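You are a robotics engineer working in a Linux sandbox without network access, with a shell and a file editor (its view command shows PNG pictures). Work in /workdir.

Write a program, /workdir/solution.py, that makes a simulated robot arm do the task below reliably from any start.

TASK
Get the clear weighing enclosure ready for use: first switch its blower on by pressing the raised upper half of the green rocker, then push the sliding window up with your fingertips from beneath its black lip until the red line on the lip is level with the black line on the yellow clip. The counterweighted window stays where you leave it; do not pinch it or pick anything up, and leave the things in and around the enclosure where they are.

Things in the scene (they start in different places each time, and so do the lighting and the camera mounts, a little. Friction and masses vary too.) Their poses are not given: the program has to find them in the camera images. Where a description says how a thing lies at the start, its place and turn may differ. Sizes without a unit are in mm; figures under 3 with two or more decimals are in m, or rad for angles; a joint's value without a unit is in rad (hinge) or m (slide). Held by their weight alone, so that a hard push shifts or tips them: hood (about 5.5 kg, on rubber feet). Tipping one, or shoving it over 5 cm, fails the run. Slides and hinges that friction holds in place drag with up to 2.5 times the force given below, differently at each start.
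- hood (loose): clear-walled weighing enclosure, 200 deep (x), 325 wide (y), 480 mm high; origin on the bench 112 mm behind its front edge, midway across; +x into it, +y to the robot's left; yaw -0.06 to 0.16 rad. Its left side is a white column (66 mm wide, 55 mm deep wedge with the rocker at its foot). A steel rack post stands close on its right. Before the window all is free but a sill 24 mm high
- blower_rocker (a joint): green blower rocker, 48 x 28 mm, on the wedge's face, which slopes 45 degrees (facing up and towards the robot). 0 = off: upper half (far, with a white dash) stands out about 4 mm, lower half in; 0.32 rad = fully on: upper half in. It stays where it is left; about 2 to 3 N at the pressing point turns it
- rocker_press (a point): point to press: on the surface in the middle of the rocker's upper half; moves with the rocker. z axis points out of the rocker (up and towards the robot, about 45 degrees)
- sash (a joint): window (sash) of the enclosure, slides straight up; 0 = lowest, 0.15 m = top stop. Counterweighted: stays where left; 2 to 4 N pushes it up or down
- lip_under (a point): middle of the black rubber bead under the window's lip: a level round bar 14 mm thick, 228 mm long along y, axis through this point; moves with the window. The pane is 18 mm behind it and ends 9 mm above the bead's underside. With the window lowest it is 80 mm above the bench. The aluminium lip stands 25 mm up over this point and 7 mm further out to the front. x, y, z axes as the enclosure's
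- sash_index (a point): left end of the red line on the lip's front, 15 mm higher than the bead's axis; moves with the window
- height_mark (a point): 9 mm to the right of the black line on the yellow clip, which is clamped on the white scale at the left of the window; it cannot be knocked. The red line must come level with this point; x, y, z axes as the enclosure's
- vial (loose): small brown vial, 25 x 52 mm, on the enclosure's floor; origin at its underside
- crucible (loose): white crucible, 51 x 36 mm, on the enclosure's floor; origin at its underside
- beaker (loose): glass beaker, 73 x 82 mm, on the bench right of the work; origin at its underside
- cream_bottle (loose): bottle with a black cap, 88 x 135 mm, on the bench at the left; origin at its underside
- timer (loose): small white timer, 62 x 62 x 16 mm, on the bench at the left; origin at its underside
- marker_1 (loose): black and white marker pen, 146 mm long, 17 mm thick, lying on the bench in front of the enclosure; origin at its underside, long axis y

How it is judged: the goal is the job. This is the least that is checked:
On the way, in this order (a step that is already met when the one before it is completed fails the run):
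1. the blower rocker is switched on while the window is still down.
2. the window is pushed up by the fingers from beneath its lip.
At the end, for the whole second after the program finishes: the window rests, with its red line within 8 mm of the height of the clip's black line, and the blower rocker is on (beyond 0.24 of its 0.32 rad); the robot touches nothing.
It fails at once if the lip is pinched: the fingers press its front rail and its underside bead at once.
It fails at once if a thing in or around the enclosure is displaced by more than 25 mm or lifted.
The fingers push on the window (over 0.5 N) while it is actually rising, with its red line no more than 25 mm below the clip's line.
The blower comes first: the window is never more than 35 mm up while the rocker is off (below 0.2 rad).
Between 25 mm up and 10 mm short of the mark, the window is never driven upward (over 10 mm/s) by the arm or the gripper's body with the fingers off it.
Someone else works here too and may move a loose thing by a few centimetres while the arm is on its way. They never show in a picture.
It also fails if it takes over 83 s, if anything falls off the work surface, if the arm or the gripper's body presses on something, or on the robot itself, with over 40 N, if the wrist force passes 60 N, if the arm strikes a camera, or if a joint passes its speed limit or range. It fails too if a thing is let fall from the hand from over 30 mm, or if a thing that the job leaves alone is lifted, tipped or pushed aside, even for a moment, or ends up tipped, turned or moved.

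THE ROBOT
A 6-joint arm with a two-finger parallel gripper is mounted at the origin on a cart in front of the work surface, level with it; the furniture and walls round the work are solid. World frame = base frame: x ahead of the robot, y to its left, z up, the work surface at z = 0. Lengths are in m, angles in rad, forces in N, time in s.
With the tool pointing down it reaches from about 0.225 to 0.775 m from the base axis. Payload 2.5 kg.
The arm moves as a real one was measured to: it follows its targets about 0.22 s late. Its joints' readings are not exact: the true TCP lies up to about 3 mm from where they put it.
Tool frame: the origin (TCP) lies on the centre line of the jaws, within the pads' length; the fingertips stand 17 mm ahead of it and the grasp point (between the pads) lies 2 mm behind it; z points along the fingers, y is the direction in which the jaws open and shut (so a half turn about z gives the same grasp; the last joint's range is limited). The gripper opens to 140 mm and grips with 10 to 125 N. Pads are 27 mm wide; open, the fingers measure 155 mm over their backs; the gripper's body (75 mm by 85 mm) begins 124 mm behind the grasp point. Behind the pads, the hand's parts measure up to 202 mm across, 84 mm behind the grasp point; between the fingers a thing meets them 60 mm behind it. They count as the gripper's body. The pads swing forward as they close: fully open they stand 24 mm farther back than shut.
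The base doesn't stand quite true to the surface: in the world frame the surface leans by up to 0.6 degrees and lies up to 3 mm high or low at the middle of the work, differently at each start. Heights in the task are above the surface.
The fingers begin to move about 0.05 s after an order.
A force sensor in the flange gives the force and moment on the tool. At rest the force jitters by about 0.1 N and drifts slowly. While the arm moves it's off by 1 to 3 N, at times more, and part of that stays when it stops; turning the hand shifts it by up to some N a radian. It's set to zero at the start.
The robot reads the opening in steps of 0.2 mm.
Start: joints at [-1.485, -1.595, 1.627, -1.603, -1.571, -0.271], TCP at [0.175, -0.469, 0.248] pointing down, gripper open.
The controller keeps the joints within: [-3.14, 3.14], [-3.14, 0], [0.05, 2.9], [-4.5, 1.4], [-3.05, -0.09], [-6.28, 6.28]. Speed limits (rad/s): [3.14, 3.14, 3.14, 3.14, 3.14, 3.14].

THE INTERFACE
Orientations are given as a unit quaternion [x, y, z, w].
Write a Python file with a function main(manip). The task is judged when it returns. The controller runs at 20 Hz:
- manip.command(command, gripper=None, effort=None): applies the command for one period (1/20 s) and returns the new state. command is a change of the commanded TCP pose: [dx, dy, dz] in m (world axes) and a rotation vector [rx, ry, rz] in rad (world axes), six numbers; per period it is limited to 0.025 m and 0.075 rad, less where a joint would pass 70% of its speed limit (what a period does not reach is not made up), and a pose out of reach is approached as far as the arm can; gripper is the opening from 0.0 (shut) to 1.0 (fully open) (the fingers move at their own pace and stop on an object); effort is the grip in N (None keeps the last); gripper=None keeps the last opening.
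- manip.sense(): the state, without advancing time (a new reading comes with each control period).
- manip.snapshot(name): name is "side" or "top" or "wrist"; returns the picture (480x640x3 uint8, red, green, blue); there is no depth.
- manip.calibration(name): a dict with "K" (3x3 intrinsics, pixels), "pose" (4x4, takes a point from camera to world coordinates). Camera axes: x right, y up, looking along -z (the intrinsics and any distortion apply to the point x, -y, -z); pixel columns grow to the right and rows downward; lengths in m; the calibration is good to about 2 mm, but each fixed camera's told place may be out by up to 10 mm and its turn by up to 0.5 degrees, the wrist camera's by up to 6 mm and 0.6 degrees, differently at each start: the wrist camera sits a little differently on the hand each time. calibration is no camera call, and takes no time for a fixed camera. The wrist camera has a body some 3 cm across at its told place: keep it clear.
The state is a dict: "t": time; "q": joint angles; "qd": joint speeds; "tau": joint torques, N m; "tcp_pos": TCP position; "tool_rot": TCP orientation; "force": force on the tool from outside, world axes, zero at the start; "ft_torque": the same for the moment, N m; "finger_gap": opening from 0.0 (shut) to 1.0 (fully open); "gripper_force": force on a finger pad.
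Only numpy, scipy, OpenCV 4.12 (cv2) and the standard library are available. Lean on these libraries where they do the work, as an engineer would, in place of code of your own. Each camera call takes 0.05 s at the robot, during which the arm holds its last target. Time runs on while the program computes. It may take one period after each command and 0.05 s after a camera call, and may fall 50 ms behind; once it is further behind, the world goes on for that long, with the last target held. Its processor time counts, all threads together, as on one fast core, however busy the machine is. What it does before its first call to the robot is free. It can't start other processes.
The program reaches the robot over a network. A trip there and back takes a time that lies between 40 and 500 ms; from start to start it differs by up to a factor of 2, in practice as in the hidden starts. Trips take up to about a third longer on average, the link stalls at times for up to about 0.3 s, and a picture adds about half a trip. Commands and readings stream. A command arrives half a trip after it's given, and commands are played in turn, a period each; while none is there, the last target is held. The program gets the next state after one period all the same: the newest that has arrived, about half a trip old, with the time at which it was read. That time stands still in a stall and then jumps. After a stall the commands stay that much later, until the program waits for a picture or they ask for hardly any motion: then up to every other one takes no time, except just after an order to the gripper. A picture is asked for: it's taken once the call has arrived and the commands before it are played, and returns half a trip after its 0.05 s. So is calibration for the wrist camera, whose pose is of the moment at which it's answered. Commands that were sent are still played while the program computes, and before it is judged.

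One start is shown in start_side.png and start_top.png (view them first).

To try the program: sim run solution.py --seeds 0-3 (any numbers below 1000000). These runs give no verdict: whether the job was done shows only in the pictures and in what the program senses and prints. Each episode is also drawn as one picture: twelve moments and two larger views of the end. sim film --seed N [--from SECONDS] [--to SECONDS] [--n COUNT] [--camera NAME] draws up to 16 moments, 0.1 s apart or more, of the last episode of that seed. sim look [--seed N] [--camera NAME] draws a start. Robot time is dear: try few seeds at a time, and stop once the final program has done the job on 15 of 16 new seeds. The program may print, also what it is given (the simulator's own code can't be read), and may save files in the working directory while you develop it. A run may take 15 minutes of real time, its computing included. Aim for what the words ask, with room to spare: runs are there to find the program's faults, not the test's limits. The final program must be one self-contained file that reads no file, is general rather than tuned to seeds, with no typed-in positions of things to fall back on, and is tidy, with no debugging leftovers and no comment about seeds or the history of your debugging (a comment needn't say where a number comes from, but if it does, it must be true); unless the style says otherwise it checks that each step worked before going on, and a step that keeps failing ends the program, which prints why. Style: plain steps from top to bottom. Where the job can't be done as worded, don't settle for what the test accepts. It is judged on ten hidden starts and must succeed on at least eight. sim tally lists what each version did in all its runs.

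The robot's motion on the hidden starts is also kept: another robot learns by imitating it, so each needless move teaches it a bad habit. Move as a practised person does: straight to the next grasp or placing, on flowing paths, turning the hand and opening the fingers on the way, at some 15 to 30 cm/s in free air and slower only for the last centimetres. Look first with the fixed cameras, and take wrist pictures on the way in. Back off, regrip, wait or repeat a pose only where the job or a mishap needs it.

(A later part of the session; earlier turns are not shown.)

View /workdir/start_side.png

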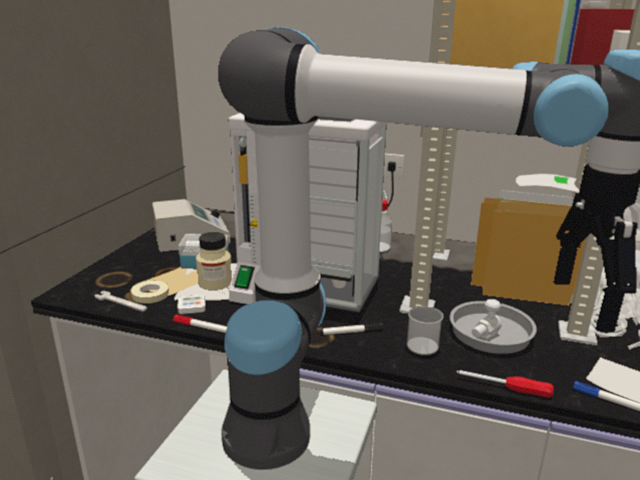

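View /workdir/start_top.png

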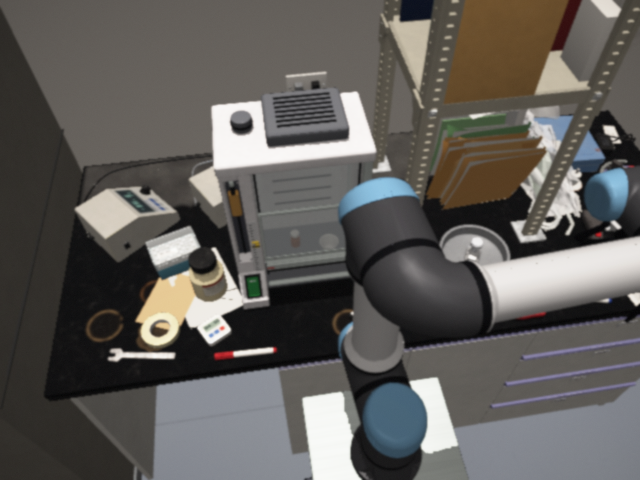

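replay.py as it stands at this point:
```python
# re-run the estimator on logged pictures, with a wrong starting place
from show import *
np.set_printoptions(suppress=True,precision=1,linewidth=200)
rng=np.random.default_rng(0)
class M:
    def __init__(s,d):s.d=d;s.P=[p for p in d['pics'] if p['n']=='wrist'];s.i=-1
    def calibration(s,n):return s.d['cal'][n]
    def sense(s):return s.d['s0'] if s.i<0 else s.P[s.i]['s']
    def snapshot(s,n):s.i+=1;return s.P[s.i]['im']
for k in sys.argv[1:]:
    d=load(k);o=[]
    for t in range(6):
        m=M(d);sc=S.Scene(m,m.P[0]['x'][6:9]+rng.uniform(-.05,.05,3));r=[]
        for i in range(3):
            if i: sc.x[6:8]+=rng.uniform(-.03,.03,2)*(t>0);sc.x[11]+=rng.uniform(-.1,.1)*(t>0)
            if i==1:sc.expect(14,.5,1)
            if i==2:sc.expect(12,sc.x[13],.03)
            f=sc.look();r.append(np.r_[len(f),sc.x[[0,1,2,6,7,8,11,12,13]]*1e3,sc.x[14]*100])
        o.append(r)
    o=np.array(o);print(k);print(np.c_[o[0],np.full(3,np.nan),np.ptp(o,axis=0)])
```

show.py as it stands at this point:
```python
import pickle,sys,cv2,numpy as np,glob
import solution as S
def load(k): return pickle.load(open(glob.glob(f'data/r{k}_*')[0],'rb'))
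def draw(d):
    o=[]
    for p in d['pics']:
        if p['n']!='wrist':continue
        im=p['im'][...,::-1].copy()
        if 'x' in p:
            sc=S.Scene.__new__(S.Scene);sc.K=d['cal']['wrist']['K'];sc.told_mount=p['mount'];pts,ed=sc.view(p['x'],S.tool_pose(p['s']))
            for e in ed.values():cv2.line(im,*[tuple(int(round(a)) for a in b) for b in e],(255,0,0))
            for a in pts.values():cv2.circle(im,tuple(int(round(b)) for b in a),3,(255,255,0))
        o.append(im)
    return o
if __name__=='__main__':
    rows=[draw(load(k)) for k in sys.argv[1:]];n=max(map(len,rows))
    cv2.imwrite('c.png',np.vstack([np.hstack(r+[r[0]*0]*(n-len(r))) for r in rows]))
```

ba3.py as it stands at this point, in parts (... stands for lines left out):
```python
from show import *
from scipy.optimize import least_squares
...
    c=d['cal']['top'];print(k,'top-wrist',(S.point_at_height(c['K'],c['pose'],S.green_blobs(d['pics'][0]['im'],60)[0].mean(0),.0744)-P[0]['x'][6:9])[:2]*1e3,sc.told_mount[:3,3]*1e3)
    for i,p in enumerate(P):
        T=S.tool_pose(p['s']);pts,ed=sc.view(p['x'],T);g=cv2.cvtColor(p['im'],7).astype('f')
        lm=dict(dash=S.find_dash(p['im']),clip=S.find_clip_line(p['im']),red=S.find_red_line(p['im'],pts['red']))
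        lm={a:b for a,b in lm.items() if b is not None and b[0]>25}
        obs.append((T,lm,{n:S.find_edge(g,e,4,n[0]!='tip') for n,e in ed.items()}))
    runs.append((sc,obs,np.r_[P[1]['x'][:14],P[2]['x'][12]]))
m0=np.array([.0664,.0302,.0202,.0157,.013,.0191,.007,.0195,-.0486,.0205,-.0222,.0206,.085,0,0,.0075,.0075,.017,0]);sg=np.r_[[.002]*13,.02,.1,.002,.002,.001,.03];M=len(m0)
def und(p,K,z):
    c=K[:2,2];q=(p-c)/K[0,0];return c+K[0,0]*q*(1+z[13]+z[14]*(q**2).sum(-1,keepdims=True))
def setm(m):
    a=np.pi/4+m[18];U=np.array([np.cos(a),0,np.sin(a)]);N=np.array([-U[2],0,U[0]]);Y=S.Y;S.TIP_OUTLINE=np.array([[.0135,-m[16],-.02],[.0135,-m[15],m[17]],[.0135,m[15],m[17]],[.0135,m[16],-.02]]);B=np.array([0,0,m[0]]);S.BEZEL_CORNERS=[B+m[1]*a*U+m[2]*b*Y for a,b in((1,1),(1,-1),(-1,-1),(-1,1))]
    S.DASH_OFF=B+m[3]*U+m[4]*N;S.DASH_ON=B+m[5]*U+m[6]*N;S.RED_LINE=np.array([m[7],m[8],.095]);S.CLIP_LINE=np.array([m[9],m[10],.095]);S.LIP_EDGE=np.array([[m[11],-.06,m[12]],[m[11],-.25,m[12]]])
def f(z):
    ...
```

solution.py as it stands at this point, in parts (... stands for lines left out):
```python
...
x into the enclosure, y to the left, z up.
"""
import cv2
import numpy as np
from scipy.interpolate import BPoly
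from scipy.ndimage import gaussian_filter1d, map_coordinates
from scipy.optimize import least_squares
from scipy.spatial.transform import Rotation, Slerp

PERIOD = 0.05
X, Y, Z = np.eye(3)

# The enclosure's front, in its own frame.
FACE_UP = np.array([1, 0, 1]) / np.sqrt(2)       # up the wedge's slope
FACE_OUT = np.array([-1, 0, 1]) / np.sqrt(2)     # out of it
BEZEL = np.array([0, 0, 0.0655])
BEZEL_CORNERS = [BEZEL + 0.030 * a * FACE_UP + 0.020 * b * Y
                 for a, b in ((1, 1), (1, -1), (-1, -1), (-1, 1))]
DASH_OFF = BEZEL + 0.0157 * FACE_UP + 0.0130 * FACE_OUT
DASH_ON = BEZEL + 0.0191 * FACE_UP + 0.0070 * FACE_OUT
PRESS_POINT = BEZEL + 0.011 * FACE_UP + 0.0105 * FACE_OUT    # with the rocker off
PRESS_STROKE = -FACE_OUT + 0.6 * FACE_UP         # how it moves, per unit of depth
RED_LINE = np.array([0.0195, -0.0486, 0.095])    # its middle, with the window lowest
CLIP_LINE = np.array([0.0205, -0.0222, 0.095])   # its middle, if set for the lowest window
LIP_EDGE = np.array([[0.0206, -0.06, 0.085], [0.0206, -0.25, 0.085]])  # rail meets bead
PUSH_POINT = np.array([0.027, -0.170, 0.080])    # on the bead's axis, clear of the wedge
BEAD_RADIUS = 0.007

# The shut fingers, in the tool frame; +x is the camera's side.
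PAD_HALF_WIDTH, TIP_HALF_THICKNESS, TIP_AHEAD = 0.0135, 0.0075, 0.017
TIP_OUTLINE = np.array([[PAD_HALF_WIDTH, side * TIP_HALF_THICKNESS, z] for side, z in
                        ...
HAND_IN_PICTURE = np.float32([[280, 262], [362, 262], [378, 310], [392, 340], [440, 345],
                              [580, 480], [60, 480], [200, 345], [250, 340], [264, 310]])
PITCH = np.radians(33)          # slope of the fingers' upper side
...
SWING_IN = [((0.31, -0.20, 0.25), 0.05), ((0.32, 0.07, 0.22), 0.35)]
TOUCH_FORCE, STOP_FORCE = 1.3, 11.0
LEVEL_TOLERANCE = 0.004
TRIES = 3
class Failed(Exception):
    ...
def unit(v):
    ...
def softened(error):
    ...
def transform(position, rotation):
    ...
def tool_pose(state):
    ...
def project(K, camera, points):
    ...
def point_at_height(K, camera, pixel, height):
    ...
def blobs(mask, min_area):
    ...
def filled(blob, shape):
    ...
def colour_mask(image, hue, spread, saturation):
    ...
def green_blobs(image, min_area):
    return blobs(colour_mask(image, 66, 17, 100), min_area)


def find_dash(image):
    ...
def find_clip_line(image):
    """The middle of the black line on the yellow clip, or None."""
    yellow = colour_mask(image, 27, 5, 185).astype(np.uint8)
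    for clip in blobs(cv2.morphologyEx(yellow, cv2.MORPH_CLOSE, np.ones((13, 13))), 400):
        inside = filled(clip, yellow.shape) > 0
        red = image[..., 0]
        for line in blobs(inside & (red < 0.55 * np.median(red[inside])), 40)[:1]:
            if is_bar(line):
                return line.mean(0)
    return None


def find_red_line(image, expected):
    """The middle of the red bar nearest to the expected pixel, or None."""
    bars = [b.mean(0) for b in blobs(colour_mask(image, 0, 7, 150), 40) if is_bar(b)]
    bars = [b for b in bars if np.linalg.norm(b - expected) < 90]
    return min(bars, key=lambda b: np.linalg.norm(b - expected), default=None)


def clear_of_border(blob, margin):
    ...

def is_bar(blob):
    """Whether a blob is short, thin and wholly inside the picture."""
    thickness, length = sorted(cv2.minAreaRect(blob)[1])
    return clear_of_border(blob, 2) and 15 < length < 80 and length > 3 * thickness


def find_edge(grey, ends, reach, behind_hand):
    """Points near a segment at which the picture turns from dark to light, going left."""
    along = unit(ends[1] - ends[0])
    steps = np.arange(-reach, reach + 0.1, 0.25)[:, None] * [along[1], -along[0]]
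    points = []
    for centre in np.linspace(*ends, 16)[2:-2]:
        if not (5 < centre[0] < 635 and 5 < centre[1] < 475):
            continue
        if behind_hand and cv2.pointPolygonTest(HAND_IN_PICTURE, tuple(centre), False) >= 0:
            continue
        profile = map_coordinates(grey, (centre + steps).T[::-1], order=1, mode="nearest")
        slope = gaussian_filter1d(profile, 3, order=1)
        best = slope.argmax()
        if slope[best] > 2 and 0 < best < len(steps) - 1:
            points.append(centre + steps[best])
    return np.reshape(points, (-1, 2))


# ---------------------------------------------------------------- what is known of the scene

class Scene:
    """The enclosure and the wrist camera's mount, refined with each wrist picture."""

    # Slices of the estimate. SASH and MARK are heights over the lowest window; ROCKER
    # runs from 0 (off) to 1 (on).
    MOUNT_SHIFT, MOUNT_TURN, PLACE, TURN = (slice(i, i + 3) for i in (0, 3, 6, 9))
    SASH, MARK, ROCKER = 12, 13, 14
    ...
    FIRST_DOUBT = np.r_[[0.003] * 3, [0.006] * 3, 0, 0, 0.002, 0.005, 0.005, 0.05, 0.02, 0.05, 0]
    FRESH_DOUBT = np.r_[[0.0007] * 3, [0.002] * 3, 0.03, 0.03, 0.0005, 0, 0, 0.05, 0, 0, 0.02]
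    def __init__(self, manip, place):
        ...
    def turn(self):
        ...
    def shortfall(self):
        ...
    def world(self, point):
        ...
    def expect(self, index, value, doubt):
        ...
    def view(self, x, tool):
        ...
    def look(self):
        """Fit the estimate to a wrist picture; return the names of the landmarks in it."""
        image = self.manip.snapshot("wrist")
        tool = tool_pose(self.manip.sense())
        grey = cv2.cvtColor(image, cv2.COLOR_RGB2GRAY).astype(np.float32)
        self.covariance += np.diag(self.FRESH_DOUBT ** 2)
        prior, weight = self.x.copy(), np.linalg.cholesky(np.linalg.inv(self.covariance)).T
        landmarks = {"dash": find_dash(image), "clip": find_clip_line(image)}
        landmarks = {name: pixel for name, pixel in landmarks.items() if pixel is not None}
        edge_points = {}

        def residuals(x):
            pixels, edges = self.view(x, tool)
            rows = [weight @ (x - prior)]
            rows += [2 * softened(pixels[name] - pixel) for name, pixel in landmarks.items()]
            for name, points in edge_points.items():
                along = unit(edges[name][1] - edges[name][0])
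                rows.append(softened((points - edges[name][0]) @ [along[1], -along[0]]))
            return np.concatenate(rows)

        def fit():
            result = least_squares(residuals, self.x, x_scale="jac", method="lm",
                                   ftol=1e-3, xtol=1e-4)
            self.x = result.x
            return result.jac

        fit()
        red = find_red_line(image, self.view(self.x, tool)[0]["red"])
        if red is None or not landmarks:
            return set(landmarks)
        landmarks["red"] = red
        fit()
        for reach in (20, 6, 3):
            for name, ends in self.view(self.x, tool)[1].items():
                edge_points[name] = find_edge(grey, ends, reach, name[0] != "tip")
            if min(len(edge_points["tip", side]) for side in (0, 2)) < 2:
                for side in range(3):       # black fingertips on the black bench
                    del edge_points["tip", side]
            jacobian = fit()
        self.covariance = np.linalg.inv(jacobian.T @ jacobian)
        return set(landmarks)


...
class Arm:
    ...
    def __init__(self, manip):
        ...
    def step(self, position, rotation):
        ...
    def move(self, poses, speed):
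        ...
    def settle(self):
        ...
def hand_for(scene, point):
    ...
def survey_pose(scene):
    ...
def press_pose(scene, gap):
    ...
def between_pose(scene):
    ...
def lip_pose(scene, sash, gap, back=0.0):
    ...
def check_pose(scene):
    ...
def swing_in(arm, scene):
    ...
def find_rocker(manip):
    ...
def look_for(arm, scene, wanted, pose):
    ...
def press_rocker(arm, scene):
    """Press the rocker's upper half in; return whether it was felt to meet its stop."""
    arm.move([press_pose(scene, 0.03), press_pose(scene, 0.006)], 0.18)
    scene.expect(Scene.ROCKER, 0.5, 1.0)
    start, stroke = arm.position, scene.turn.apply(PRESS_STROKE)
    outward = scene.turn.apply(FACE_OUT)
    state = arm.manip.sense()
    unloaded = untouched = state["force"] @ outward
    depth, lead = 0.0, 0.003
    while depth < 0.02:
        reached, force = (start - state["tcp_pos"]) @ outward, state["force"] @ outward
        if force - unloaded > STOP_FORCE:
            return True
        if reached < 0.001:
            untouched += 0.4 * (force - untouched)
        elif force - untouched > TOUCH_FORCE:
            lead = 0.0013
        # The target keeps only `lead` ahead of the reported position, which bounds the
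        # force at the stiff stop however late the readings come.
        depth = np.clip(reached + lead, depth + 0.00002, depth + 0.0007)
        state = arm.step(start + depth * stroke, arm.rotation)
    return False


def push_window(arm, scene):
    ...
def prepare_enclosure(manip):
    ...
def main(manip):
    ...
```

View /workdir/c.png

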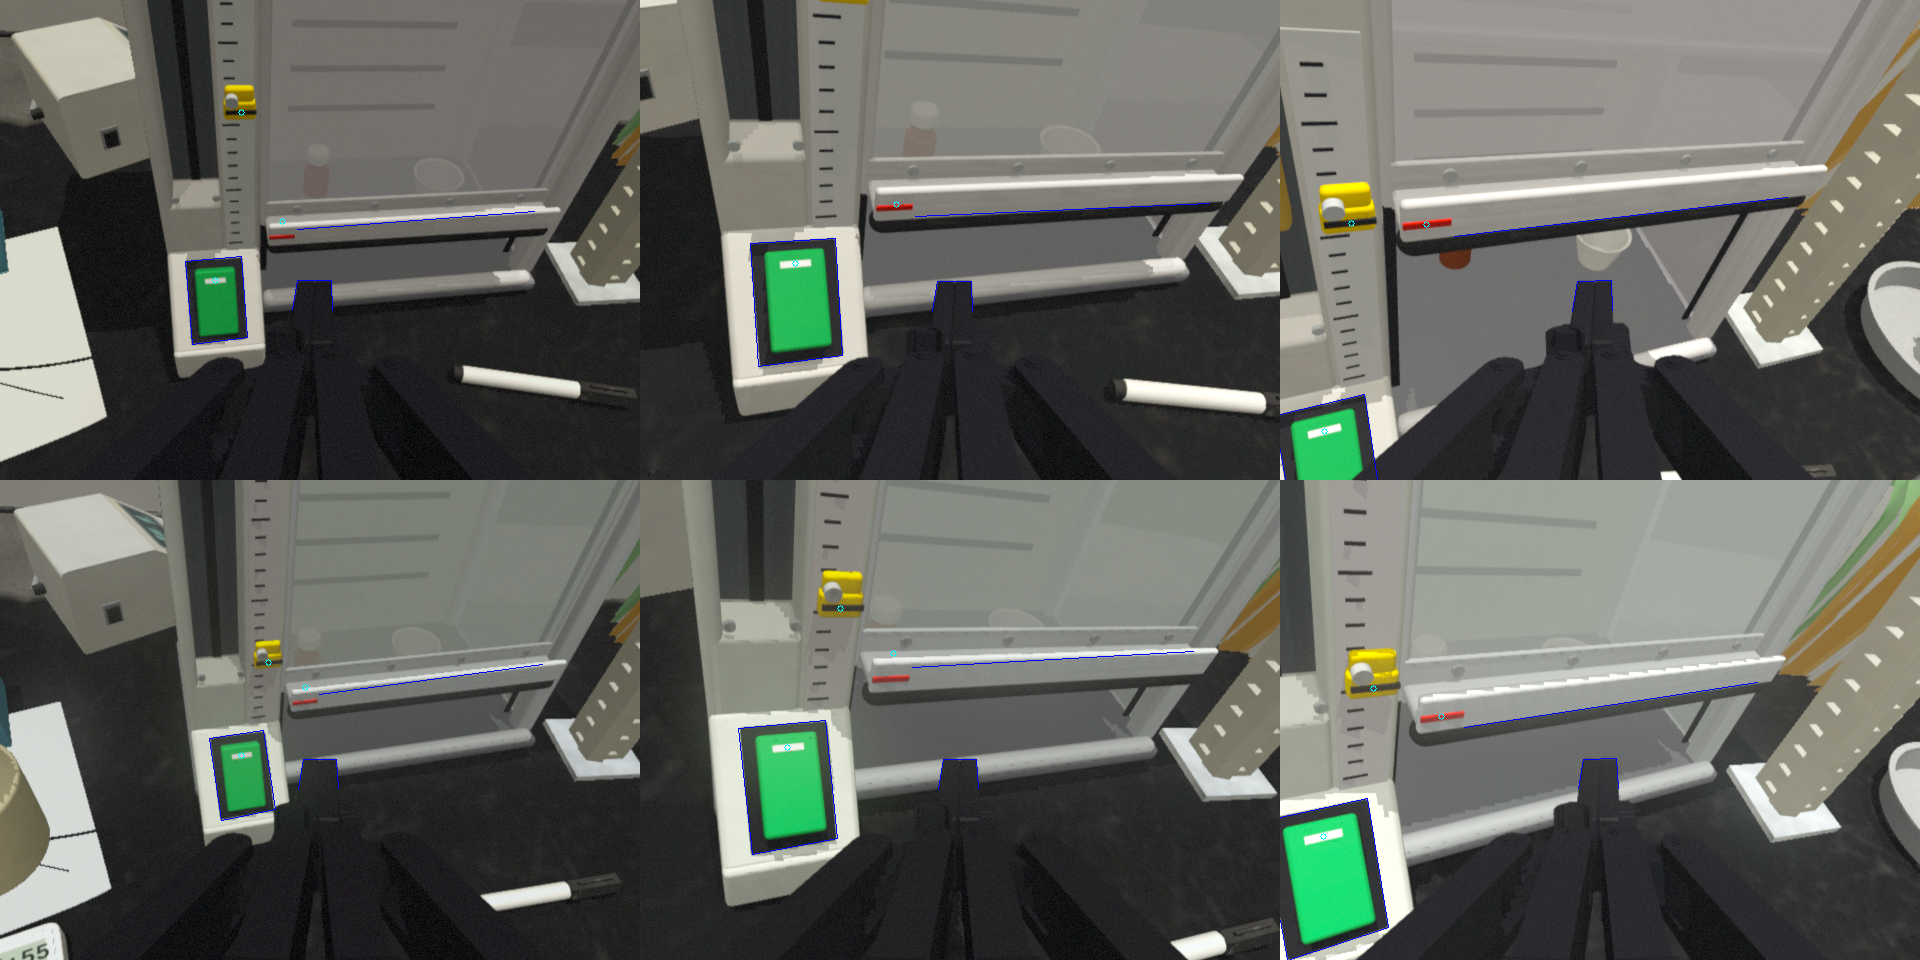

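```bash
cd /workdir; cat > dbg.py <<'E'
import sys;a=sys.argv[1:];sys.argv=sys.argv[:1]
from replay import *
ls=S.least_squares
def w(f,x,**k):
    r=ls(f,x,**k);print(r.status,r.nfev,'%.1f'%r.cost,r.x*1e3,r.fun[15:21]);return r
S.least_squares=w
for k in a:
    d=load(k);m=M(d);c=d['cal']['top'];sc=S.Scene(m,S.point_at_height(c['K'],c['pose'],S.green_blobs(d['pics'][0]['im'],60)[0].mean(0),.0735));sc.look();print()
E
python dbg.py 6 8 7
```

```text
4 10 1.3 [  0.1   0.3   0.4  -0.1   2.5  -3.4 461.9 191.9  -0.2  -2.6   0.2 143.4  10.  110.7  -0.3] [-0.3 -0.   0.2 -0. ]
4 6 1.5 [  0.    0.1   0.1  -0.7   4.2  -4.7 461.2 192.4  -0.1  -4.    0.3 123.4   8.6 110.6  -0.1] [-0.3  0.   0.4 -0.  -0.2 -0. ]
2 12 51.9 [  1.    4.2   2.9   3.6   5.8  -6.5 470.1 193.   -1.5  -5.2  -0.1  80.2  26.4 114.2  -2.8] [-0.4 -0.6  0.3 -0.   1.1 -7.8]
2 3 42.1 [  0.8   4.1   2.3   3.7   5.2  -6.7 470.4 192.8  -1.8  -5.3  -0.2  80.5  26.2 114.1  -2.7] [-0.4 -0.6  0.3 -0.   1.1 -7.7]
2 2 41.9 [  0.8   4.1   2.3   3.8   5.2  -6.8 470.4 192.8  -1.8  -5.3  -0.2  80.   26.2 114.   -2.7] [-0.4 -0.6  0.3 -0.   1.1 -7.7]

4 13 3.5 [ -0.1   0.4   0.6   0.3   1.9  -3.3 463.3 174.9  -0.3  -2.1   0.4 206.8  10.   55.5  -0.9] [-0.5 -0.   0.4  0. ]
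4 8 4.5 [ -0.2  -0.2  -0.1  -0.9   4.4  -5.2 461.8 175.8   0.1  -4.1   0.6 178.5  16.5  55.4  -0.7] [-0.6  0.   1.4  0.  -0.6 -0. ]
2 10 94.6 [ -1.7   3.7   2.6   2.4   3.7  -7.4 470.1 177.2  -1.4  -5.2  -0.  165.8  32.   57.2  -2.8] [-0.4 -0.6  0.9  0.   0.4 -7.6]
2 3 44.0 [ -1.2   3.7   2.6   2.6   6.1  -6.7 470.1 177.8  -1.3  -5.   -0.1 166.2  31.9  57.2  -3.1] [-0.4 -0.6  0.9  0.   0.4 -7.6]
2 2 43.7 [ -1.2   3.7   2.5   2.7   6.2  -7.  470.3 177.7  -1.5  -5.1  -0.1 165.2  32.   57.2  -3. ] [-0.4 -0.6  0.8  0.   0.4 -7.6]

4 11 0.2 [  0.2  -0.1  -0.   -0.2  -0.3   0.1 407.2 214.8   0.   -0.    0.   48.6  10.   90.3   0. ] [ 0.  0. -0. -0.]
4 8 0.4 [  0.1  -0.5  -0.5  -1.1   1.1  -0.9 406.2 215.2   0.3  -1.2  -0.   34.2  17.1  90.1   0.1] [ 0.   0.   0.2 -0.  -0.2 -0. ]
4 13 6.1 [  1.5   4.6   1.4   2.8   4.5  -3.7 415.8 216.   -0.2  -4.2  -0.5 -48.1  21.3  93.4  -2.4] [-0.6 -0.7  0.5 -0.   0.5  0.1]
4 3 5.9 [  1.4   4.6   1.7   2.6   4.4  -3.6 415.6 216.   -0.1  -4.3  -0.5 -47.8  21.4  93.5  -2.1] [-0.6 -0.6  0.5 -0.   0.5  0.1]
4 3 5.8 [  1.4   4.6   1.6   2.7   4.4  -3.6 415.6 216.   -0.1  -4.3  -0.4 -47.5  21.3  93.4  -2.3] [-0.6 -0.6  0.5 -0.   0.5  0.1]
```

```bash
cd /workdir; python - <<'E'
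from show import *
from scipy.ndimage import map_coordinates as mc
for k in (0,1,2,3,4,5,7,9,10):
  d=load(k)
  for p in d['pics'][1:]:
    sc=S.Scene.__new__(S.Scene);sc.K=d['cal']['wrist']['K'];sc.told_mount=p['mount'];_,ed=sc.view(p['x'],S.tool_pose(p['s']));g=cv2.cvtColor(p['im'],7).astype('f')
    print(k,'hand',np.median(g[400:,220:420]),'up',np.median(g[:200,250:]),end=' ')
    for n in (('lip',0),('bezel',0),('bezel',1),('tip',1)):
        e=ed[n];a=S.unit(e[1]-e[0]);nn=np.array([a[1],-a[0]]);P=np.linspace(*e,12)[2:-2]
        print(n[0],[int(np.median(mc(g,(P+o*nn).T[::-1],order=1))) for o in(-2.5,2.5,8)],end=' ')
    print()
E
sed -i 's/sg=np.r_\[\[.002\]\*13,.02,.1,.002,.002,.001,.03\]/sg=np.r_[[.002]*11,.0007,.0007,1e-5,1e-5,1e-6,1e-6,1e-6,1e-5]/' ba3.py; python ba3.py 5 7 9 10
```

```text
0 hand 30.0 up 151.0 lip [33, 141, 140] bezel [45, 208, 220] bezel [44, 215, 218] tip [31, 82, 82] 
0 hand 29.0 up 151.0 lip [31, 140, 140] bezel [43, 186, 217] bezel [40, 206, 215] tip [32, 139, 83] 
0 hand 33.0 up 159.0 lip [35, 148, 148] bezel [42, 202, 222] bezel [38, 194, 193] tip [34, 88, 88] 
1 hand 30.0 up 123.0 lip [36, 120, 121] bezel [49, 210, 224] bezel [47, 218, 218] tip [31, 83, 80] 
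1 hand 33.0 up 132.0 lip [37, 128, 129] bezel [50, 203, 231] bezel [47, 226, 227] tip [35, 113, 87] 
1 hand 45.0 up 157.0 lip [52, 154, 155] bezel [61, 220, 254] bezel [58, 252, 253] tip [47, 109, 109] 
2 hand 27.0 up 135.0 lip [45, 138, 140] bezel [49, 184, 185] bezel [58, 222, 222] tip [39, 180, 93] 
2 hand 34.0 up 157.0 lip [54, 159, 159] bezel [51, 179, 209] bezel [70, 238, 243] tip [47, 104, 104] 
2 hand 39.0 up 160.0 lip [57, 162, 163] bezel [45, 182, 211] bezel [51, 207, 208] tip [46, 107, 108] 
3 hand 28.0 up 137.0 lip [52, 125, 126] bezel [34, 170, 175] bezel [32, 175, 174] tip [35, 123, 137] 
3 hand 41.0 up 171.0 lip [69, 158, 161] bezel [37, 173, 212] bezel [37, 207, 209] tip [48, 158, 114] 
3 hand 38.0 up 161.0 lip [60, 149, 151] bezel [16, 91, 98] bezel [197, 198, 198] tip [41, 105, 106] 
4 hand 26.0 up 147.0 lip [28, 123, 125] bezel [45, 211, 222] bezel [34, 210, 221] tip [27, 81, 80] 
4 hand 25.0 up 145.0 lip [28, 122, 124] bezel [43, 194, 222] bezel [34, 206, 218] tip [27, 95, 80] 
4 hand 33.0 up 164.0 lip [35, 139, 142] bezel [46, 215, 241] bezel [34, 218, 237] tip [34, 94, 94] 
5 hand 31.0 up 145.0 lip [30, 128, 129] bezel [33, 149, 143] bezel [33, 149, 147] tip [32, 84, 32] 
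5 hand 32.0 up 144.0 lip [29, 129, 127] bezel [34, 148, 147] bezel [32, 146, 146] tip [18, 83, 83] 
5 hand 45.0 up 176.0 lip [41, 161, 159] bezel [42, 178, 179] bezel [42, 178, 177] tip [29, 108, 108] 
7 hand 33.0 up 136.0 lip [48, 118, 119] bezel [63, 184, 181] bezel [60, 181, 180] tip [44, 82, 83] 
7 hand 43.0 up 162.0 lip [59, 142, 144] bezel [81, 212, 211] bezel [73, 207, 206] tip [46, 150, 102] 
7 hand 45.0 up 163.0 lip [59, 144, 145] bezel [62, 208, 208] bezel [59, 205, 205] tip [42, 101, 102] 
9 hand 30.0 up 146.0 lip [55, 140, 140] bezel [55, 158, 153] bezel [56, 158, 159] tip [47, 128, 93] 
9 hand 41.0 up 170.0 lip [65, 164, 167] bezel [65, 185, 186] bezel [69, 182, 184] tip [56, 147, 113] 
9 hand 37.0 up 162.0 lip [63, 155, 158] bezel [58, 172, 173] bezel [51, 167, 134] tip [55, 120, 131] 
10 hand 27.0 up 111.0 lip [23, 99, 99] bezel [26, 168, 170] bezel [34, 206, 218] tip [28, 73, 74] 
10 hand 46.0 up 154.0 lip [39, 139, 142] bezel [41, 215, 216] bezel [52, 238, 236] tip [48, 154, 108] 
10 hand 49.0 up 157.0 lip [42, 142, 146] bezel [41, 218, 219] bezel [55, 241, 250] tip [51, 112, 111] 
5 top-wrist [2.6 5. ] [  80.3    5.3 -207.3]
7 top-wrist [-16.7 -16.4] [  80.3    5.3 -207.3]
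9 top-wrist [-28.1   2.9] [  80.3    5.3 -207.3]
10 top-wrist [0. 6.] [  80.3    5.3 -207.3]
[ 64.7  29.9  19.9  15.4  12.2  19.    7.9  19.9 -48.   20.4 -21.3  21.4  84.9  -0.   -0.    7.5   7.5  17.    0. ]
[1.2 0.1 0.1 0.2 1.4 0.1 0.7 0.6 0.2 0.5 0.2 0.7 0.6 0.  0.  0.  0.  0.  0. ]
[[  1.5  -0.6   3.   -6.    4.4  -0.4 433.2 255.6  -2.5   1.9  -0.5  14.   14.4  83.3  81.9]
 [  0.7   6.    1.4  -2.7   2.4   9.2 413.8 215.2  -0.   -7.9   2.  -42.4  20.4  92.6  91.6]
 [  2.3   6.    0.1  -5.6   4.8   1.5 459.1 210.7   0.2  -0.2   2.7 -25.6   8.2 103.7 103.2]
 [ -5.    2.8  -3.2  -9.4   0.   -2.2 455.4 170.6   0.1 -11.7  -1.8  54.2   9.1  65.8  65.4]]
0.3144988312187007
[533.6 325.5 245.9] ['K', 'pose']
[533.6 325.5 245.9] ['K', 'pose']
[533.6 325.5 245.9] ['K', 'pose']
[533.6 325.5 245.9] ['K', 'pose']
0 0 {'dash': [0.2, 0.0], 'clip': [-0.3, 0.1], 'red': [0.3, -0.2]} l 0.3 [0.  0.6] b -0.1  b 0.2  b -0.1  t -0.2  t 0.1  t -0.1  
0 1 {'dash': [0.0, -0.1], 'clip': [-0.1, 0.0], 'red': [0.0, -0.2]} l -0.0 [-0.1  0.2] b 0.1  b 0.0  b -0.1  b -0.0  t -0.2  t 0.0  t -0.3  
0 2 {'dash': [0.2, -0.1], 'clip': [0.2, -0.1], 'red': [0.1, 0.3]} l -0.2 [ 0.1 -0.5] b -0.1  b 0.2  b 0.0  t -0.2  t 0.1  t -0.2  
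1 0 {'dash': [0.0, -0.1], 'clip': [0.1, 0.2], 'red': [0.0, -0.0]} l 0.4 [0.2 0.7] b 0.0  b 0.1  b 0.3  b 0.0  t -0.1  t 0.1  t -0.0  
1 1 {'dash': [0.0, 0.0], 'clip': [0.1, -0.1], 'red': [-0.1, -0.2]} l -0.2 [ 0.1 -0.4] b 0.0  b -0.0  b -0.0  b -0.1  t -0.0  t -0.0  t -0.1  
1 2 {'dash': [0.2, 0.1], 'clip': [0.0, -0.0], 'red': [-0.0, 0.2]} l -0.2 [ 0.1 -0.3] b 0.0  b -0.1  t -0.1  t 0.1  t -0.1  
2 0 {'dash': [-0.6, -0.1], 'clip': [0.4, 0.4], 'red': [-0.2, -0.0]} l 0.4 [0.2 0.5] b -0.1  b 0.1  b 0.2  b 0.1  t 0.0  t -0.0  t 0.0  
2 1 {'dash': [0.3, -0.1], 'clip': [0.1, -0.1], 'red': [-0.0, -0.2]} l -0.1 [-0.1 -0.2] b 0.0  b 0.1  b -0.0  b -0.0  t -0.0  t -0.1  t -0.0  
2 2 {'dash': [0.1, 0.1], 'clip': [-0.3, -0.0], 'red': [0.0, 0.1]} l 0.1 [ 0.1 -0.4] b 0.1  b 0.2  b 0.3  t 0.0  t 0.1  t -0.0  
3 0 {'dash': [0.4, 0.1], 'clip': [-0.1, -0.0], 'red': [-0.2, 0.0]} l 0.5 [-0.   0.7] b -0.2  b -0.1  b 0.0  t -0.2  t 0.3  t -0.3  
3 1 {'dash': [0.4, 0.3], 'clip': [-0.1, 0.1], 'red': [-0.0, -0.2]} l -0.2 [-0.2 -0.4] b 0.0  b 0.2  b -0.3  b -0.7  t -0.3  t -0.1  t -0.3  
3 2 {'dash': [0.9, -0.4], 'clip': [0.1, -0.1], 'red': [0.1, 0.3]} l -0.2 [ 0.1 -0.5] b -0.2  b -0.2  t -0.2  t 0.2  t -0.3
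```

```bash
cd /workdir; python - <<'E'
s=open('solution.py').read()
def rep(a,b):
    global s
    assert a in s,a
    s=s.replace(a,b)
rep("0.0655]","0.065]");rep("0.0157 * FACE_UP + 0.0130","0.0155 * FACE_UP + 0.0125");rep("0.0191 * FACE_UP + 0.0070","0.0190 * FACE_UP + 0.0077")
rep("[0.0195, -0.0486,","[0.0199, -0.0480,");rep("[0.0205, -0.0222,","[0.0204, -0.0213,");rep("[[0.0206, -0.06, 0.085], [0.0206, -0.25, 0.085]])  #","[[0.021, -0.06, 0.085], [0.021, -0.25, 0.085]])   #")
rep("from scipy.spatial","from scipy.signal import find_peaks\nfrom scipy.spatial")
a=s.index("def find_edge");b=s.index("# ---------------------------------------------------------------- what is")
s=s[:a]+'''def find_edge(grey, ends, reach, of_fingers):
    """Points near a segment that have a black part to their right and a lighter to their left.

    For the fingers the innermost such step counts, for other parts the strongest.
    """
    black = 0.62 * np.median(grey[:200:4, 250::4])      # against the grey of the pane
    along = unit(ends[1] - ends[0])
    steps = np.arange(-reach, reach + 0.1, 0.25)[:, None] * [along[1], -along[0]]
    points = []
    for centre in np.linspace(*ends, 16)[2:-2]:
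        hidden = not of_fingers and cv2.pointPolygonTest(HAND_IN_PICTURE, centre, False) >= 0
        if hidden or not clear_of_border(centre[None], 5):
            continue
        profile = map_coordinates(grey, (centre + steps).T[::-1], order=1, mode="nearest")
        slope = gaussian_filter1d(profile, 3, order=1)
        peaks = [i for i in find_peaks(slope, height=2)[0] if profile[max(i - 10, 0)] < black]
        if peaks:
            points.append(centre + steps[peaks[0] if of_fingers else max(peaks, key=slope.item)])
    return np.reshape(points, (-1, 2))


'''+s[b:]
rep('reach, name[0] != "tip")','reach, name[0] == "tip")')
rep("for reach in (20, 6, 3):","for reach in (20, 10, 4):")
rep('''        self.covariance = np.linalg.inv(jacobian.T @ jacobian)
        return set(landmarks)
''','''        pixels = self.view(self.x, tool)[0]
        misfit = max(np.linalg.norm(pixels[name] - pixel) for name, pixel in landmarks.items())
        if misfit > 4 or len(edge_points["lip", 0]) < 5:
            return set()
        self.covariance = np.linalg.inv(jacobian.T @ jacobian)
        return set(landmarks)
''')
rep('"""Fit the estimate to a wrist picture; return the names of the landmarks in it."""','"""Fit the estimate to a wrist picture; return the landmarks seen, if the fit is sound."""')
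open('solution.py','w').write(s)
E
sed -i "s/n\[0\]!='tip'/n[0]=='tip'/" ba3.py; python replay.py 0 1 2 3 4 5 6 7 8 9 10
```

```text
0
[[  3.   -1.5   4.8  -0.7 415.3 224.2   2.2 -35.6  17.5 115.5   0.1   nan   0.    0.1   0.1   0.1   0.3   0.1   0.2   0.5   0.    0.    0. ]
 [  2.   -1.8   5.4  -0.  414.7 222.6   2.4 -46.1  17.6 115.7 102.1   nan   0.    0.1   0.1   0.2   0.1   0.1   0.2   0.7   0.    0.    0.4]
 [  3.   -2.2   5.2   0.3 413.8 223.3   2.7 -44.8 115.6 115.8 103.    nan   0.    0.    0.1   0.2   0.2   0.1   0.1   0.9   0.1   0.1   0.2]]
1
[[  3.    0.2   2.1   0.5 458.4 207.8  -0.7  85.2   3.1  80.8  -0.1   nan   0.    0.1   0.1   0.2   0.2   0.1   0.2   0.4   0.1   0.    0. ]
 [  3.   -0.    2.6   0.6 458.9 206.4  -1.8  76.3   3.2  81.5 100.5   nan   0.    0.1   0.1   0.2   0.1   0.1   0.1   0.6   0.    0.    0.3]
 [  3.   -0.2   3.1   0.2 458.3 207.7  -1.9  76.3  81.6  81.6 103.    nan   0.    0.1   0.1   0.1   0.1   0.1   0.1   0.4   0.    0.    0.2]]
2
[[  3.    0.7  -0.2   2.2 460.1 194.4   0.1 -15.   13.5  78.    0.2   nan   0.    0.1   0.1   0.3   0.4   0.1   0.3   0.9   0.    0.    0. ]
 [  3.    0.7   0.4   3.8 459.2 192.4   0.8 -31.4  13.7  78.2 105.4   nan   0.    0.1   0.1   0.2   0.3   0.1   0.2   0.7   0.    0.    0.3]
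 [  3.    0.6   0.2   4.2 458.7 193.4   1.4 -31.7  77.4  78.2 103.5   nan   0.    0.1   0.1   0.2   0.2   0.1   0.2   0.6   0.1   0.    0.2]]
3
[[  3.   -0.1   1.8   1.9 438.3 186.3  -1.2 164.    7.6  81.2   0.1   nan   0.    0.8   0.6   0.7   1.5   1.2   0.    0.7   0.    0.    0. ]
 [  3.    4.5   4.5   1.  440.7 179.5  -1.1 150.4   7.7  81.5 105.5   nan   0.    0.1   0.1   0.2   0.2   0.1   0.1   1.    0.    0.    0.4]
 [  2.    4.    4.3   0.4 440.9 180.3  -1.3 151.2  81.   81.5 105.4   nan   0.    0.1   0.1   0.1   0.2   0.1   0.1   0.6   0.    0.    0.4]]
4
[[  3.   -0.9   4.7   3.  445.7 227.4  -0.7 -28.3  13.  102.2  -0.1   nan   0.    0.1   0.1   0.2   0.3   0.1   0.2   0.4   0.    0.    0. ]
 [  3.   -0.8   5.2   3.3 444.1 226.3  -0.3 -35.6  13.2 102.4 101.6   nan   0.    0.    0.1   0.2   0.1   0.    0.1   1.    0.    0.    0.2]
 [  3.   -0.8   5.8   3.4 443.3 227.7  -0.2 -33.  102.3 102.6 103.8   nan   0.    0.    0.1   0.1   0.1   0.1   0.1   1.4   0.1   0.    0.2]]
5
[[  3.    0.8  -1.8   4.  432.7 254.7  -1.4  18.7  14.2  83.1  -0.1   nan   0.    0.1   0.1   0.3   0.3   0.1   0.2   1.1   0.1   0.1   0. ]
 [  3.    0.9  -1.4   5.3 432.5 255.7  -1.7  15.5  14.7  83.7  97.9   nan   0.    0.1   0.1   0.2   0.2   0.1   0.1   0.9   0.    0.    0.3]
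 [  3.    1.1  -1.    5.8 432.  256.3  -1.5  11.6  82.7  83.8 100.3   nan   0.    0.    0.1   0.2   0.1   0.1   0.1   1.    0.1   0.    0.2]]
6
[[  3.    0.6   4.1   1.9 470.2 192.6  -1.3  59.   11.4 113.8  -0.1   nan   0.    0.    0.1   0.2   0.2   0.    0.2   0.4   0.1   0.1   0. ]
 [  2.    0.7   4.7   1.9 470.1 191.6  -1.9  54.   11.6 114.2  98.5   nan   0.    0.1   0.1   0.2   0.2   0.1   0.2   1.3   0.    0.1   0.1]
 [  3.    0.7   5.7   1.5 469.8 193.   -2.1  50.4 110.4 114.4 100.4   nan   0.    0.    0.1   0.1   0.2   0.1   0.1   0.9   0.    0.    0.2]]
7
[[  3.    0.8   4.6   1.3 415.4 215.5   0.4 -41.8  20.5  92.9  -0.1   nan   0.    0.1   0.1   0.2   0.3   0.1   0.2   0.6   0.    0.1   0. ]
 [  3.    1.    5.1   1.9 414.7 215.7   0.2 -46.1  20.7  92.9 100.    nan   0.    0.1   0.2   0.2   0.1   0.1   0.1   0.6   0.    0.    0.4]
 [  3.    1.1   5.6   1.9 415.  216.2   0.2 -46.7  92.2  93.  101.7   nan   0.    0.1   0.1   0.2   0.1   0.1   0.1   0.6   0.1   0.    0.2]]
8
[[  3.   -1.4   3.8   1.8 469.7 177.5  -0.6 139.9  18.3  57.1  -0.1   nan   0.    0.1   0.1   0.1   0.2   0.1   0.1   0.4   0.    0.    0. ]
 [  3.   -1.5   4.6   2.7 469.6 176.3  -1.9 123.9  18.5  57.9 100.9   nan   0.    0.1   0.1   0.1   0.    0.    0.1   0.4   0.    0.    0.2]
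 [  3.   -1.6   4.6   2.8 479.6 171.6  -2.1 159.2  38.8  57.9 101.9   nan   0.    0.1   0.1   0.1   0.    0.    0.    0.6   0.    0.    0.2]]
9
[[  3.    1.6   4.   -0.2 461.1 209.9   0.1 -25.3   8.5 104.1  -0.1   nan   0.    0.1   0.1   0.2   0.2   0.1   0.1   0.4   0.    0.    0. ]
 [  3.    1.8   4.6   0.4 460.1 210.4  -0.3 -27.    8.5 104.2  98.7   nan   0.    0.1   0.1   0.1   0.1   0.1   0.1   0.6   0.    0.    0.2]
 [  3.    1.9   4.9   0.5 460.  210.5  -0.5 -25.7 103.8 104.2 100.5   nan   0.    0.1   0.1   0.1   0.1   0.1   0.1   1.1   0.1   0.    0.2]]
10
[[  3.   -4.1   1.   -0.7 455.2 172.3   1.3  70.1   9.5  66.    0.1   nan   0.    0.1   0.1   0.1   0.2   0.1   0.2   0.6   0.1   0.1   0. ]
 [  3.   -3.9   1.7  -0.2 454.8 172.2   1.3  60.2   9.5  66.3 103.4   nan   0.    0.1   0.2   0.1   0.2   0.1   0.1   0.6   0.    0.    0.3]
 [  3.   -4.    2.   -0.1 454.  173.    1.6  57.9  66.2  66.3 103.    nan   0.    0.1   0.1   0.1   0.1   0.1   0.1   0.8   0.1   0.    0.5]]
```

```bash
cd /workdir; python - <<'E'
s=open('solution.py').read()
def rep(a,b):
    global s
    assert a in s,a
    s=s.replace(a,b)
rep("""STOP_FORCE:
            return True""","""STOP_FORCE:
            arm.step(start + (reached - 0.001) * stroke, arm.rotation)     # ease off at once
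            return True""")
rep("    bars = [b for b in bars if np.linalg.norm(b - expected) < 90]\n","")
rep("""        landmarks["red"] = red
        fit()
""","""        landmarks["red"] = red
        fit()
        rough = self.x
""")
rep("""< 5:
            return set()""","""< 5:
            self.x = rough
            return set()""")
open('solution.py','w').write(s)
from show import *
for k in range(11):
  d=load(k);o=[]
  for p in d['pics'][1:4]:
    hsv=cv2.cvtColor(p['im'],cv2.COLOR_RGB2HSV).astype(int);c=S.find_clip_line(p['im'])
    bars=[b for b in S.blobs(S.colour_mask(p['im'],0,7,150),40) if S.is_bar(b)]
    o.append([np.median(hsv[b[:,1],b[:,0]],0).astype(int).tolist()+[round(max(cv2.minAreaRect(b)[1])/min(cv2.minAreaRect(b)[1]),1),len(b)] for b in bars])
    if c is not None:
        w=hsv[int(c[1])-20:int(c[1])+8,int(c[0])-10:int(c[0])+12].reshape(-1,3);w=w[(w[:,1]>150)&(w[:,2]>80)];o.append(('Y',np.percentile(w[:,0],[5,95]).astype(int).tolist(),int(np.median(w[:,1]))))
  print(k,o)
E
```

```text
0 [[[1, 210, 150, 8.7, 82]], ('Y', [25, 27], 255), [[2, 222, 142, 7.0, 190]], [[2, 224, 150, 7.1, 322]], ('Y', [26, 27], 255)]
1 [[[2, 210, 140, 7.3, 83]], ('Y', [24, 26], 255), [[2, 221, 142, 6.9, 178]], ('Y', [23, 26], 255), [[2, 220, 168, 6.9, 340]], ('Y', [24, 26], 255)]
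2 [[[2, 186, 139, 12.0, 74]], ('Y', [24, 26], 255), [[1, 196, 159, 7.1, 172]], ('Y', [24, 26], 255), [[1, 223, 163, 7.0, 309]], ('Y', [24, 26], 255)]
3 [[[3, 187, 149, 7.9, 69]], ('Y', [23, 25], 228), [[3, 207, 183, 7.0, 182]], ('Y', [24, 26], 255), [[3, 229, 174, 7.1, 361]], ('Y', [24, 26], 255)]
4 [[[2, 213, 138, 8.7, 91], [4, 173, 211, 4.2, 68]], ('Y', [24, 26], 255), [[2, 226, 127, 7.0, 185]], ('Y', [25, 26], 255), [[2, 227, 144, 7.0, 300]], ('Y', [25, 26], 255)]
5 [[[1, 204, 125, 12.5, 77]], ('Y', [25, 26], 255), [[2, 217, 125, 7.3, 168]], ('Y', [25, 26], 255), [[2, 216, 157, 7.4, 272]], ('Y', [25, 27], 255)]
6 [[[2, 213, 137, 8.3, 89]], ('Y', [24, 26], 255), [[2, 226, 134, 6.6, 204]], [[2, 224, 143, 6.8, 340]], ('Y', [24, 27], 255)]
7 [[[2, 173, 133, 12.0, 75]], ('Y', [24, 26], 236), [[2, 173, 152, 7.1, 179]], ('Y', [24, 27], 252), [[2, 177, 152, 7.5, 295]], ('Y', [24, 26], 249)]
8 [[[2, 167, 152, 7.5, 66]], ('Y', [24, 29], 218), [[2, 171, 139, 7.2, 165]], ('Y', [24, 27], 205), [[2, 166, 191, 7.8, 207]], ('Y', [24, 27], 209)]
Traceback (most recent call last):
  File "<stdin>", line 30, in <module>
IndexError: index 0 is out of bounds for axis 0 with size 0
```

```bash
cd /workdir; python - <<'E'
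s=open('solution.py').read()
def rep(a,b):
    global s
    assert a in s,a
    s=s.replace(a,b)
rep("colour_mask(image, 0, 7, 150)","colour_mask(image, 0, 7, 115)")
rep("colour_mask(image, 27, 5, 185)","colour_mask(image, 27, 5, 145)")
rep("colour_mask(image, 66, 17, 100)","colour_mask(image, 66, 17, 85)")
rep("""is short, thin and wholly inside the picture.\"\"\"
    thickness, length = sorted(cv2.minAreaRect(blob)[1])
    return clear_of_border(blob, 2) and 15 < length < 80 and length > 3 * thickness""","""is short, thin, about level and wholly inside the picture.\"\"\"
    thickness, length = sorted(cv2.minAreaRect(blob)[1])
    width, height = np.ptp(blob, axis=0)
    return clear_of_border(blob, 2) and max(15, 3 * thickness) < length < 80 and width > height""")
open('solution.py','w').write(s)
E
cat > stress.py <<'E'
import sys;a=sys.argv[1:];sys.argv=sys.argv[:1]
from replay import *
import copy
def run(d):
    m=M(d);c=d['cal']['top'];sc=S.Scene(m,S.point_at_height(c['K'],c['pose'],S.green_blobs(d['pics'][0]['im'],60)[0].mean(0),.0735));r=[]
    for i in range(3):
        if i==1:sc.expect(14,.5,1)
        if i==2:sc.expect(12,sc.x[13],.03)
        f=sc.look();r.append(np.r_[100*len([{'dash','red','clip'},{'dash','red'},{'red','clip'}][i]-f),sc.x[[6,7,8,12,13]]*1e3,sc.x[14]*10])
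    return np.array(r)
V=dict(glare=lambda i:i*.9+22,dim=lambda i:i*.6,bright=lambda i:i*1.35,warm=lambda i:i*[1.08,1,.88],cool=lambda i:i*[.9,1,1.1],noise=lambda i:i+rng.normal(0,5,i.shape))
for k in a:
    d=load(k);b=run(d);print(k,b[:,0],end=' ')
    for n,f in V.items():
        e=copy.deepcopy(d)
        for p in e['pics']:p['im']=np.clip(f(p['im'].astype(float)),0,255).astype('uint8')
        print(n,'%.1f'%abs(run(e)-b).max(),end='  ')
    print()
for f in sorted(glob.glob('looks/*')): print([len(x) for x in S.green_blobs(cv2.imread(f)[...,::-1].copy(),60)],end='')
E
python stress.py 0 1 2 3 4 5 6 7 8 9 10
```

```text
0 [0. 0. 0.] glare 0.2  dim 0.1  bright 0.5  warm 0.2  cool 0.1  noise 0.1  
1 [0. 0. 0.] glare 0.2  dim 0.1  bright 0.5  warm 0.2  cool 0.2  noise 0.2  
2 [0. 0. 0.] glare 10.4  dim 0.1  bright 10.5  warm 10.5  cool 10.4  noise 10.5  
3 [0. 0. 0.] glare 0.5  dim 0.1  bright 0.2  warm 0.6  cool 0.3  noise 0.6  
4 [0. 0. 0.] glare 0.3  dim 0.0  bright 0.5  warm 0.3  cool 0.5  noise 0.2  
5 [0. 0. 0.] glare 0.2  dim 0.1  bright 0.1  warm 0.2  cool 0.2  noise 0.4  
6 [0. 0. 0.] glare 0.3  dim 0.1  bright 0.3  warm 0.2  cool 0.1  noise 0.3  
7 [0. 0. 0.] glare 0.2  dim 0.1  bright 0.4  warm 0.1  cool 0.2  noise 0.1  
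8 [0. 0. 0.] glare 0.2  dim 0.1  bright 0.5  warm 0.1  cool 0.1  noise 0.1  
9 [0. 0. 0.] glare 0.1  dim 10.3  bright 0.1  warm 0.3  cool 0.1  noise 0.2  
10 [0. 0. 0.] glare 0.2  dim 0.1  bright 0.4  warm 0.1  cool 0.3  noise 0.2  
[215, 186][240, 215, 102][247, 205, 79][229, 168][251, 201, 63][231, 185, 74][302, 227, 220][241][235, 199, 80][211, 210, 108][249, 63][207, 190][254, 167][253, 92][237, 222, 103][215][222][223, 217, 146, 130][241, 175][230, 184, 60][209, 183][296, 219, 204][237, 192, 67][243, 199][230][230][219][379, 247, 233][241][235, 230, 103]
```

```bash
cd /workdir; cat > t5.py <<'E'
exec(open('stress.py').read().split('for k in a:')[0])
for k,n in ((2,'warm'),(9,'dim')):
    d=load(k);print(run(d));e=copy.deepcopy(d)
    for p in e['pics']:p['im']=np.clip(V[n](p['im'].astype(float)),0,255).astype('uint8')
    print(run(e));print([S.find_dash(p['im']) for p in d['pics'][1:]],[S.find_dash(p['im']) for p in e['pics'][1:]])
E
python t5.py
```

```text
[[  0.  469.  183.8  -0.   13.6  77.8   0. ]
 [  0.  460.5 191.6  -0.4  13.7  78.2  10.5]
 [  0.  459.7 192.8   0.4  77.4  78.2  10.3]]
[[  0.  459.9 194.3   0.3  13.7  77.9   0. ]
 [  0.  459.1 192.4   0.9  13.8  78.3  10.6]
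 [  0.  458.8 193.5   1.3  77.4  78.2  10.3]]
[array([216.2, 244.1]), array([166.5, 247.8]), array([ 44.5, 378.1])] [array([216.2, 244.1]), array([166.5, 247.8]), array([ 44.5, 378.1])]
[[  0.  460.9 209.9   0.2   8.4 104.1  -0. ]
 [  0.  460.  210.5  -0.2   8.5 104.2   9.9]
 [  0.  459.9 210.4  -0.3 103.8 104.2  10. ]]
[[  0.  463.7 199.6  -0.7   8.4 104.1  -0. ]
 [  0.  461.  209.8  -1.1   8.4 104.1   9.8]
 [  0.  460.7 209.7  -1.1 103.8 104.2  10. ]]
[array([223. , 259.8]), array([160.5, 258.2]), array([ 52.7, 411.5])] [array([223. , 259.8]), array([160.5, 258.2]), array([ 52.7, 411.5])]
```

```bash
cd /workdir; cat > t5.py <<'E'
exec(open('stress.py').read().split('for k in a:')[0])
fe=S.find_edge;out=[]
for k,n in ((2,None),(9,'dim')):
    d=load(k)
    if n:
        for p in d['pics']:p['im']=np.clip(V[n](p['im'].astype(float)),0,255).astype('uint8')
    rec=[]
    def w(g,e,r,f):
        p=fe(g,e,r,f)
        if f:rec.append((e,p))
        return p
    S.find_edge=w;run(d)
    row=[]
    for it in range(3):
        im=cv2.resize(d['pics'][1]['im'][220:340,250:370,::-1],None,fx=5,fy=5)
        for (e,p),c in zip(rec[3*it:3*it+3],((0,0,255),(0,255,0),(255,255,0))):
            t=lambda a:tuple(((a-[250,220]+.5)*5).astype(int).tolist());cv2.line(im,t(e[0]),t(e[1]),c)
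            for q in p:cv2.circle(im,t(q),3,c)
        row.append(im)
    out.append(np.hstack(row))
cv2.imwrite('c.png',np.vstack(out))
E
python t5.py
```

View /workdir/c.png

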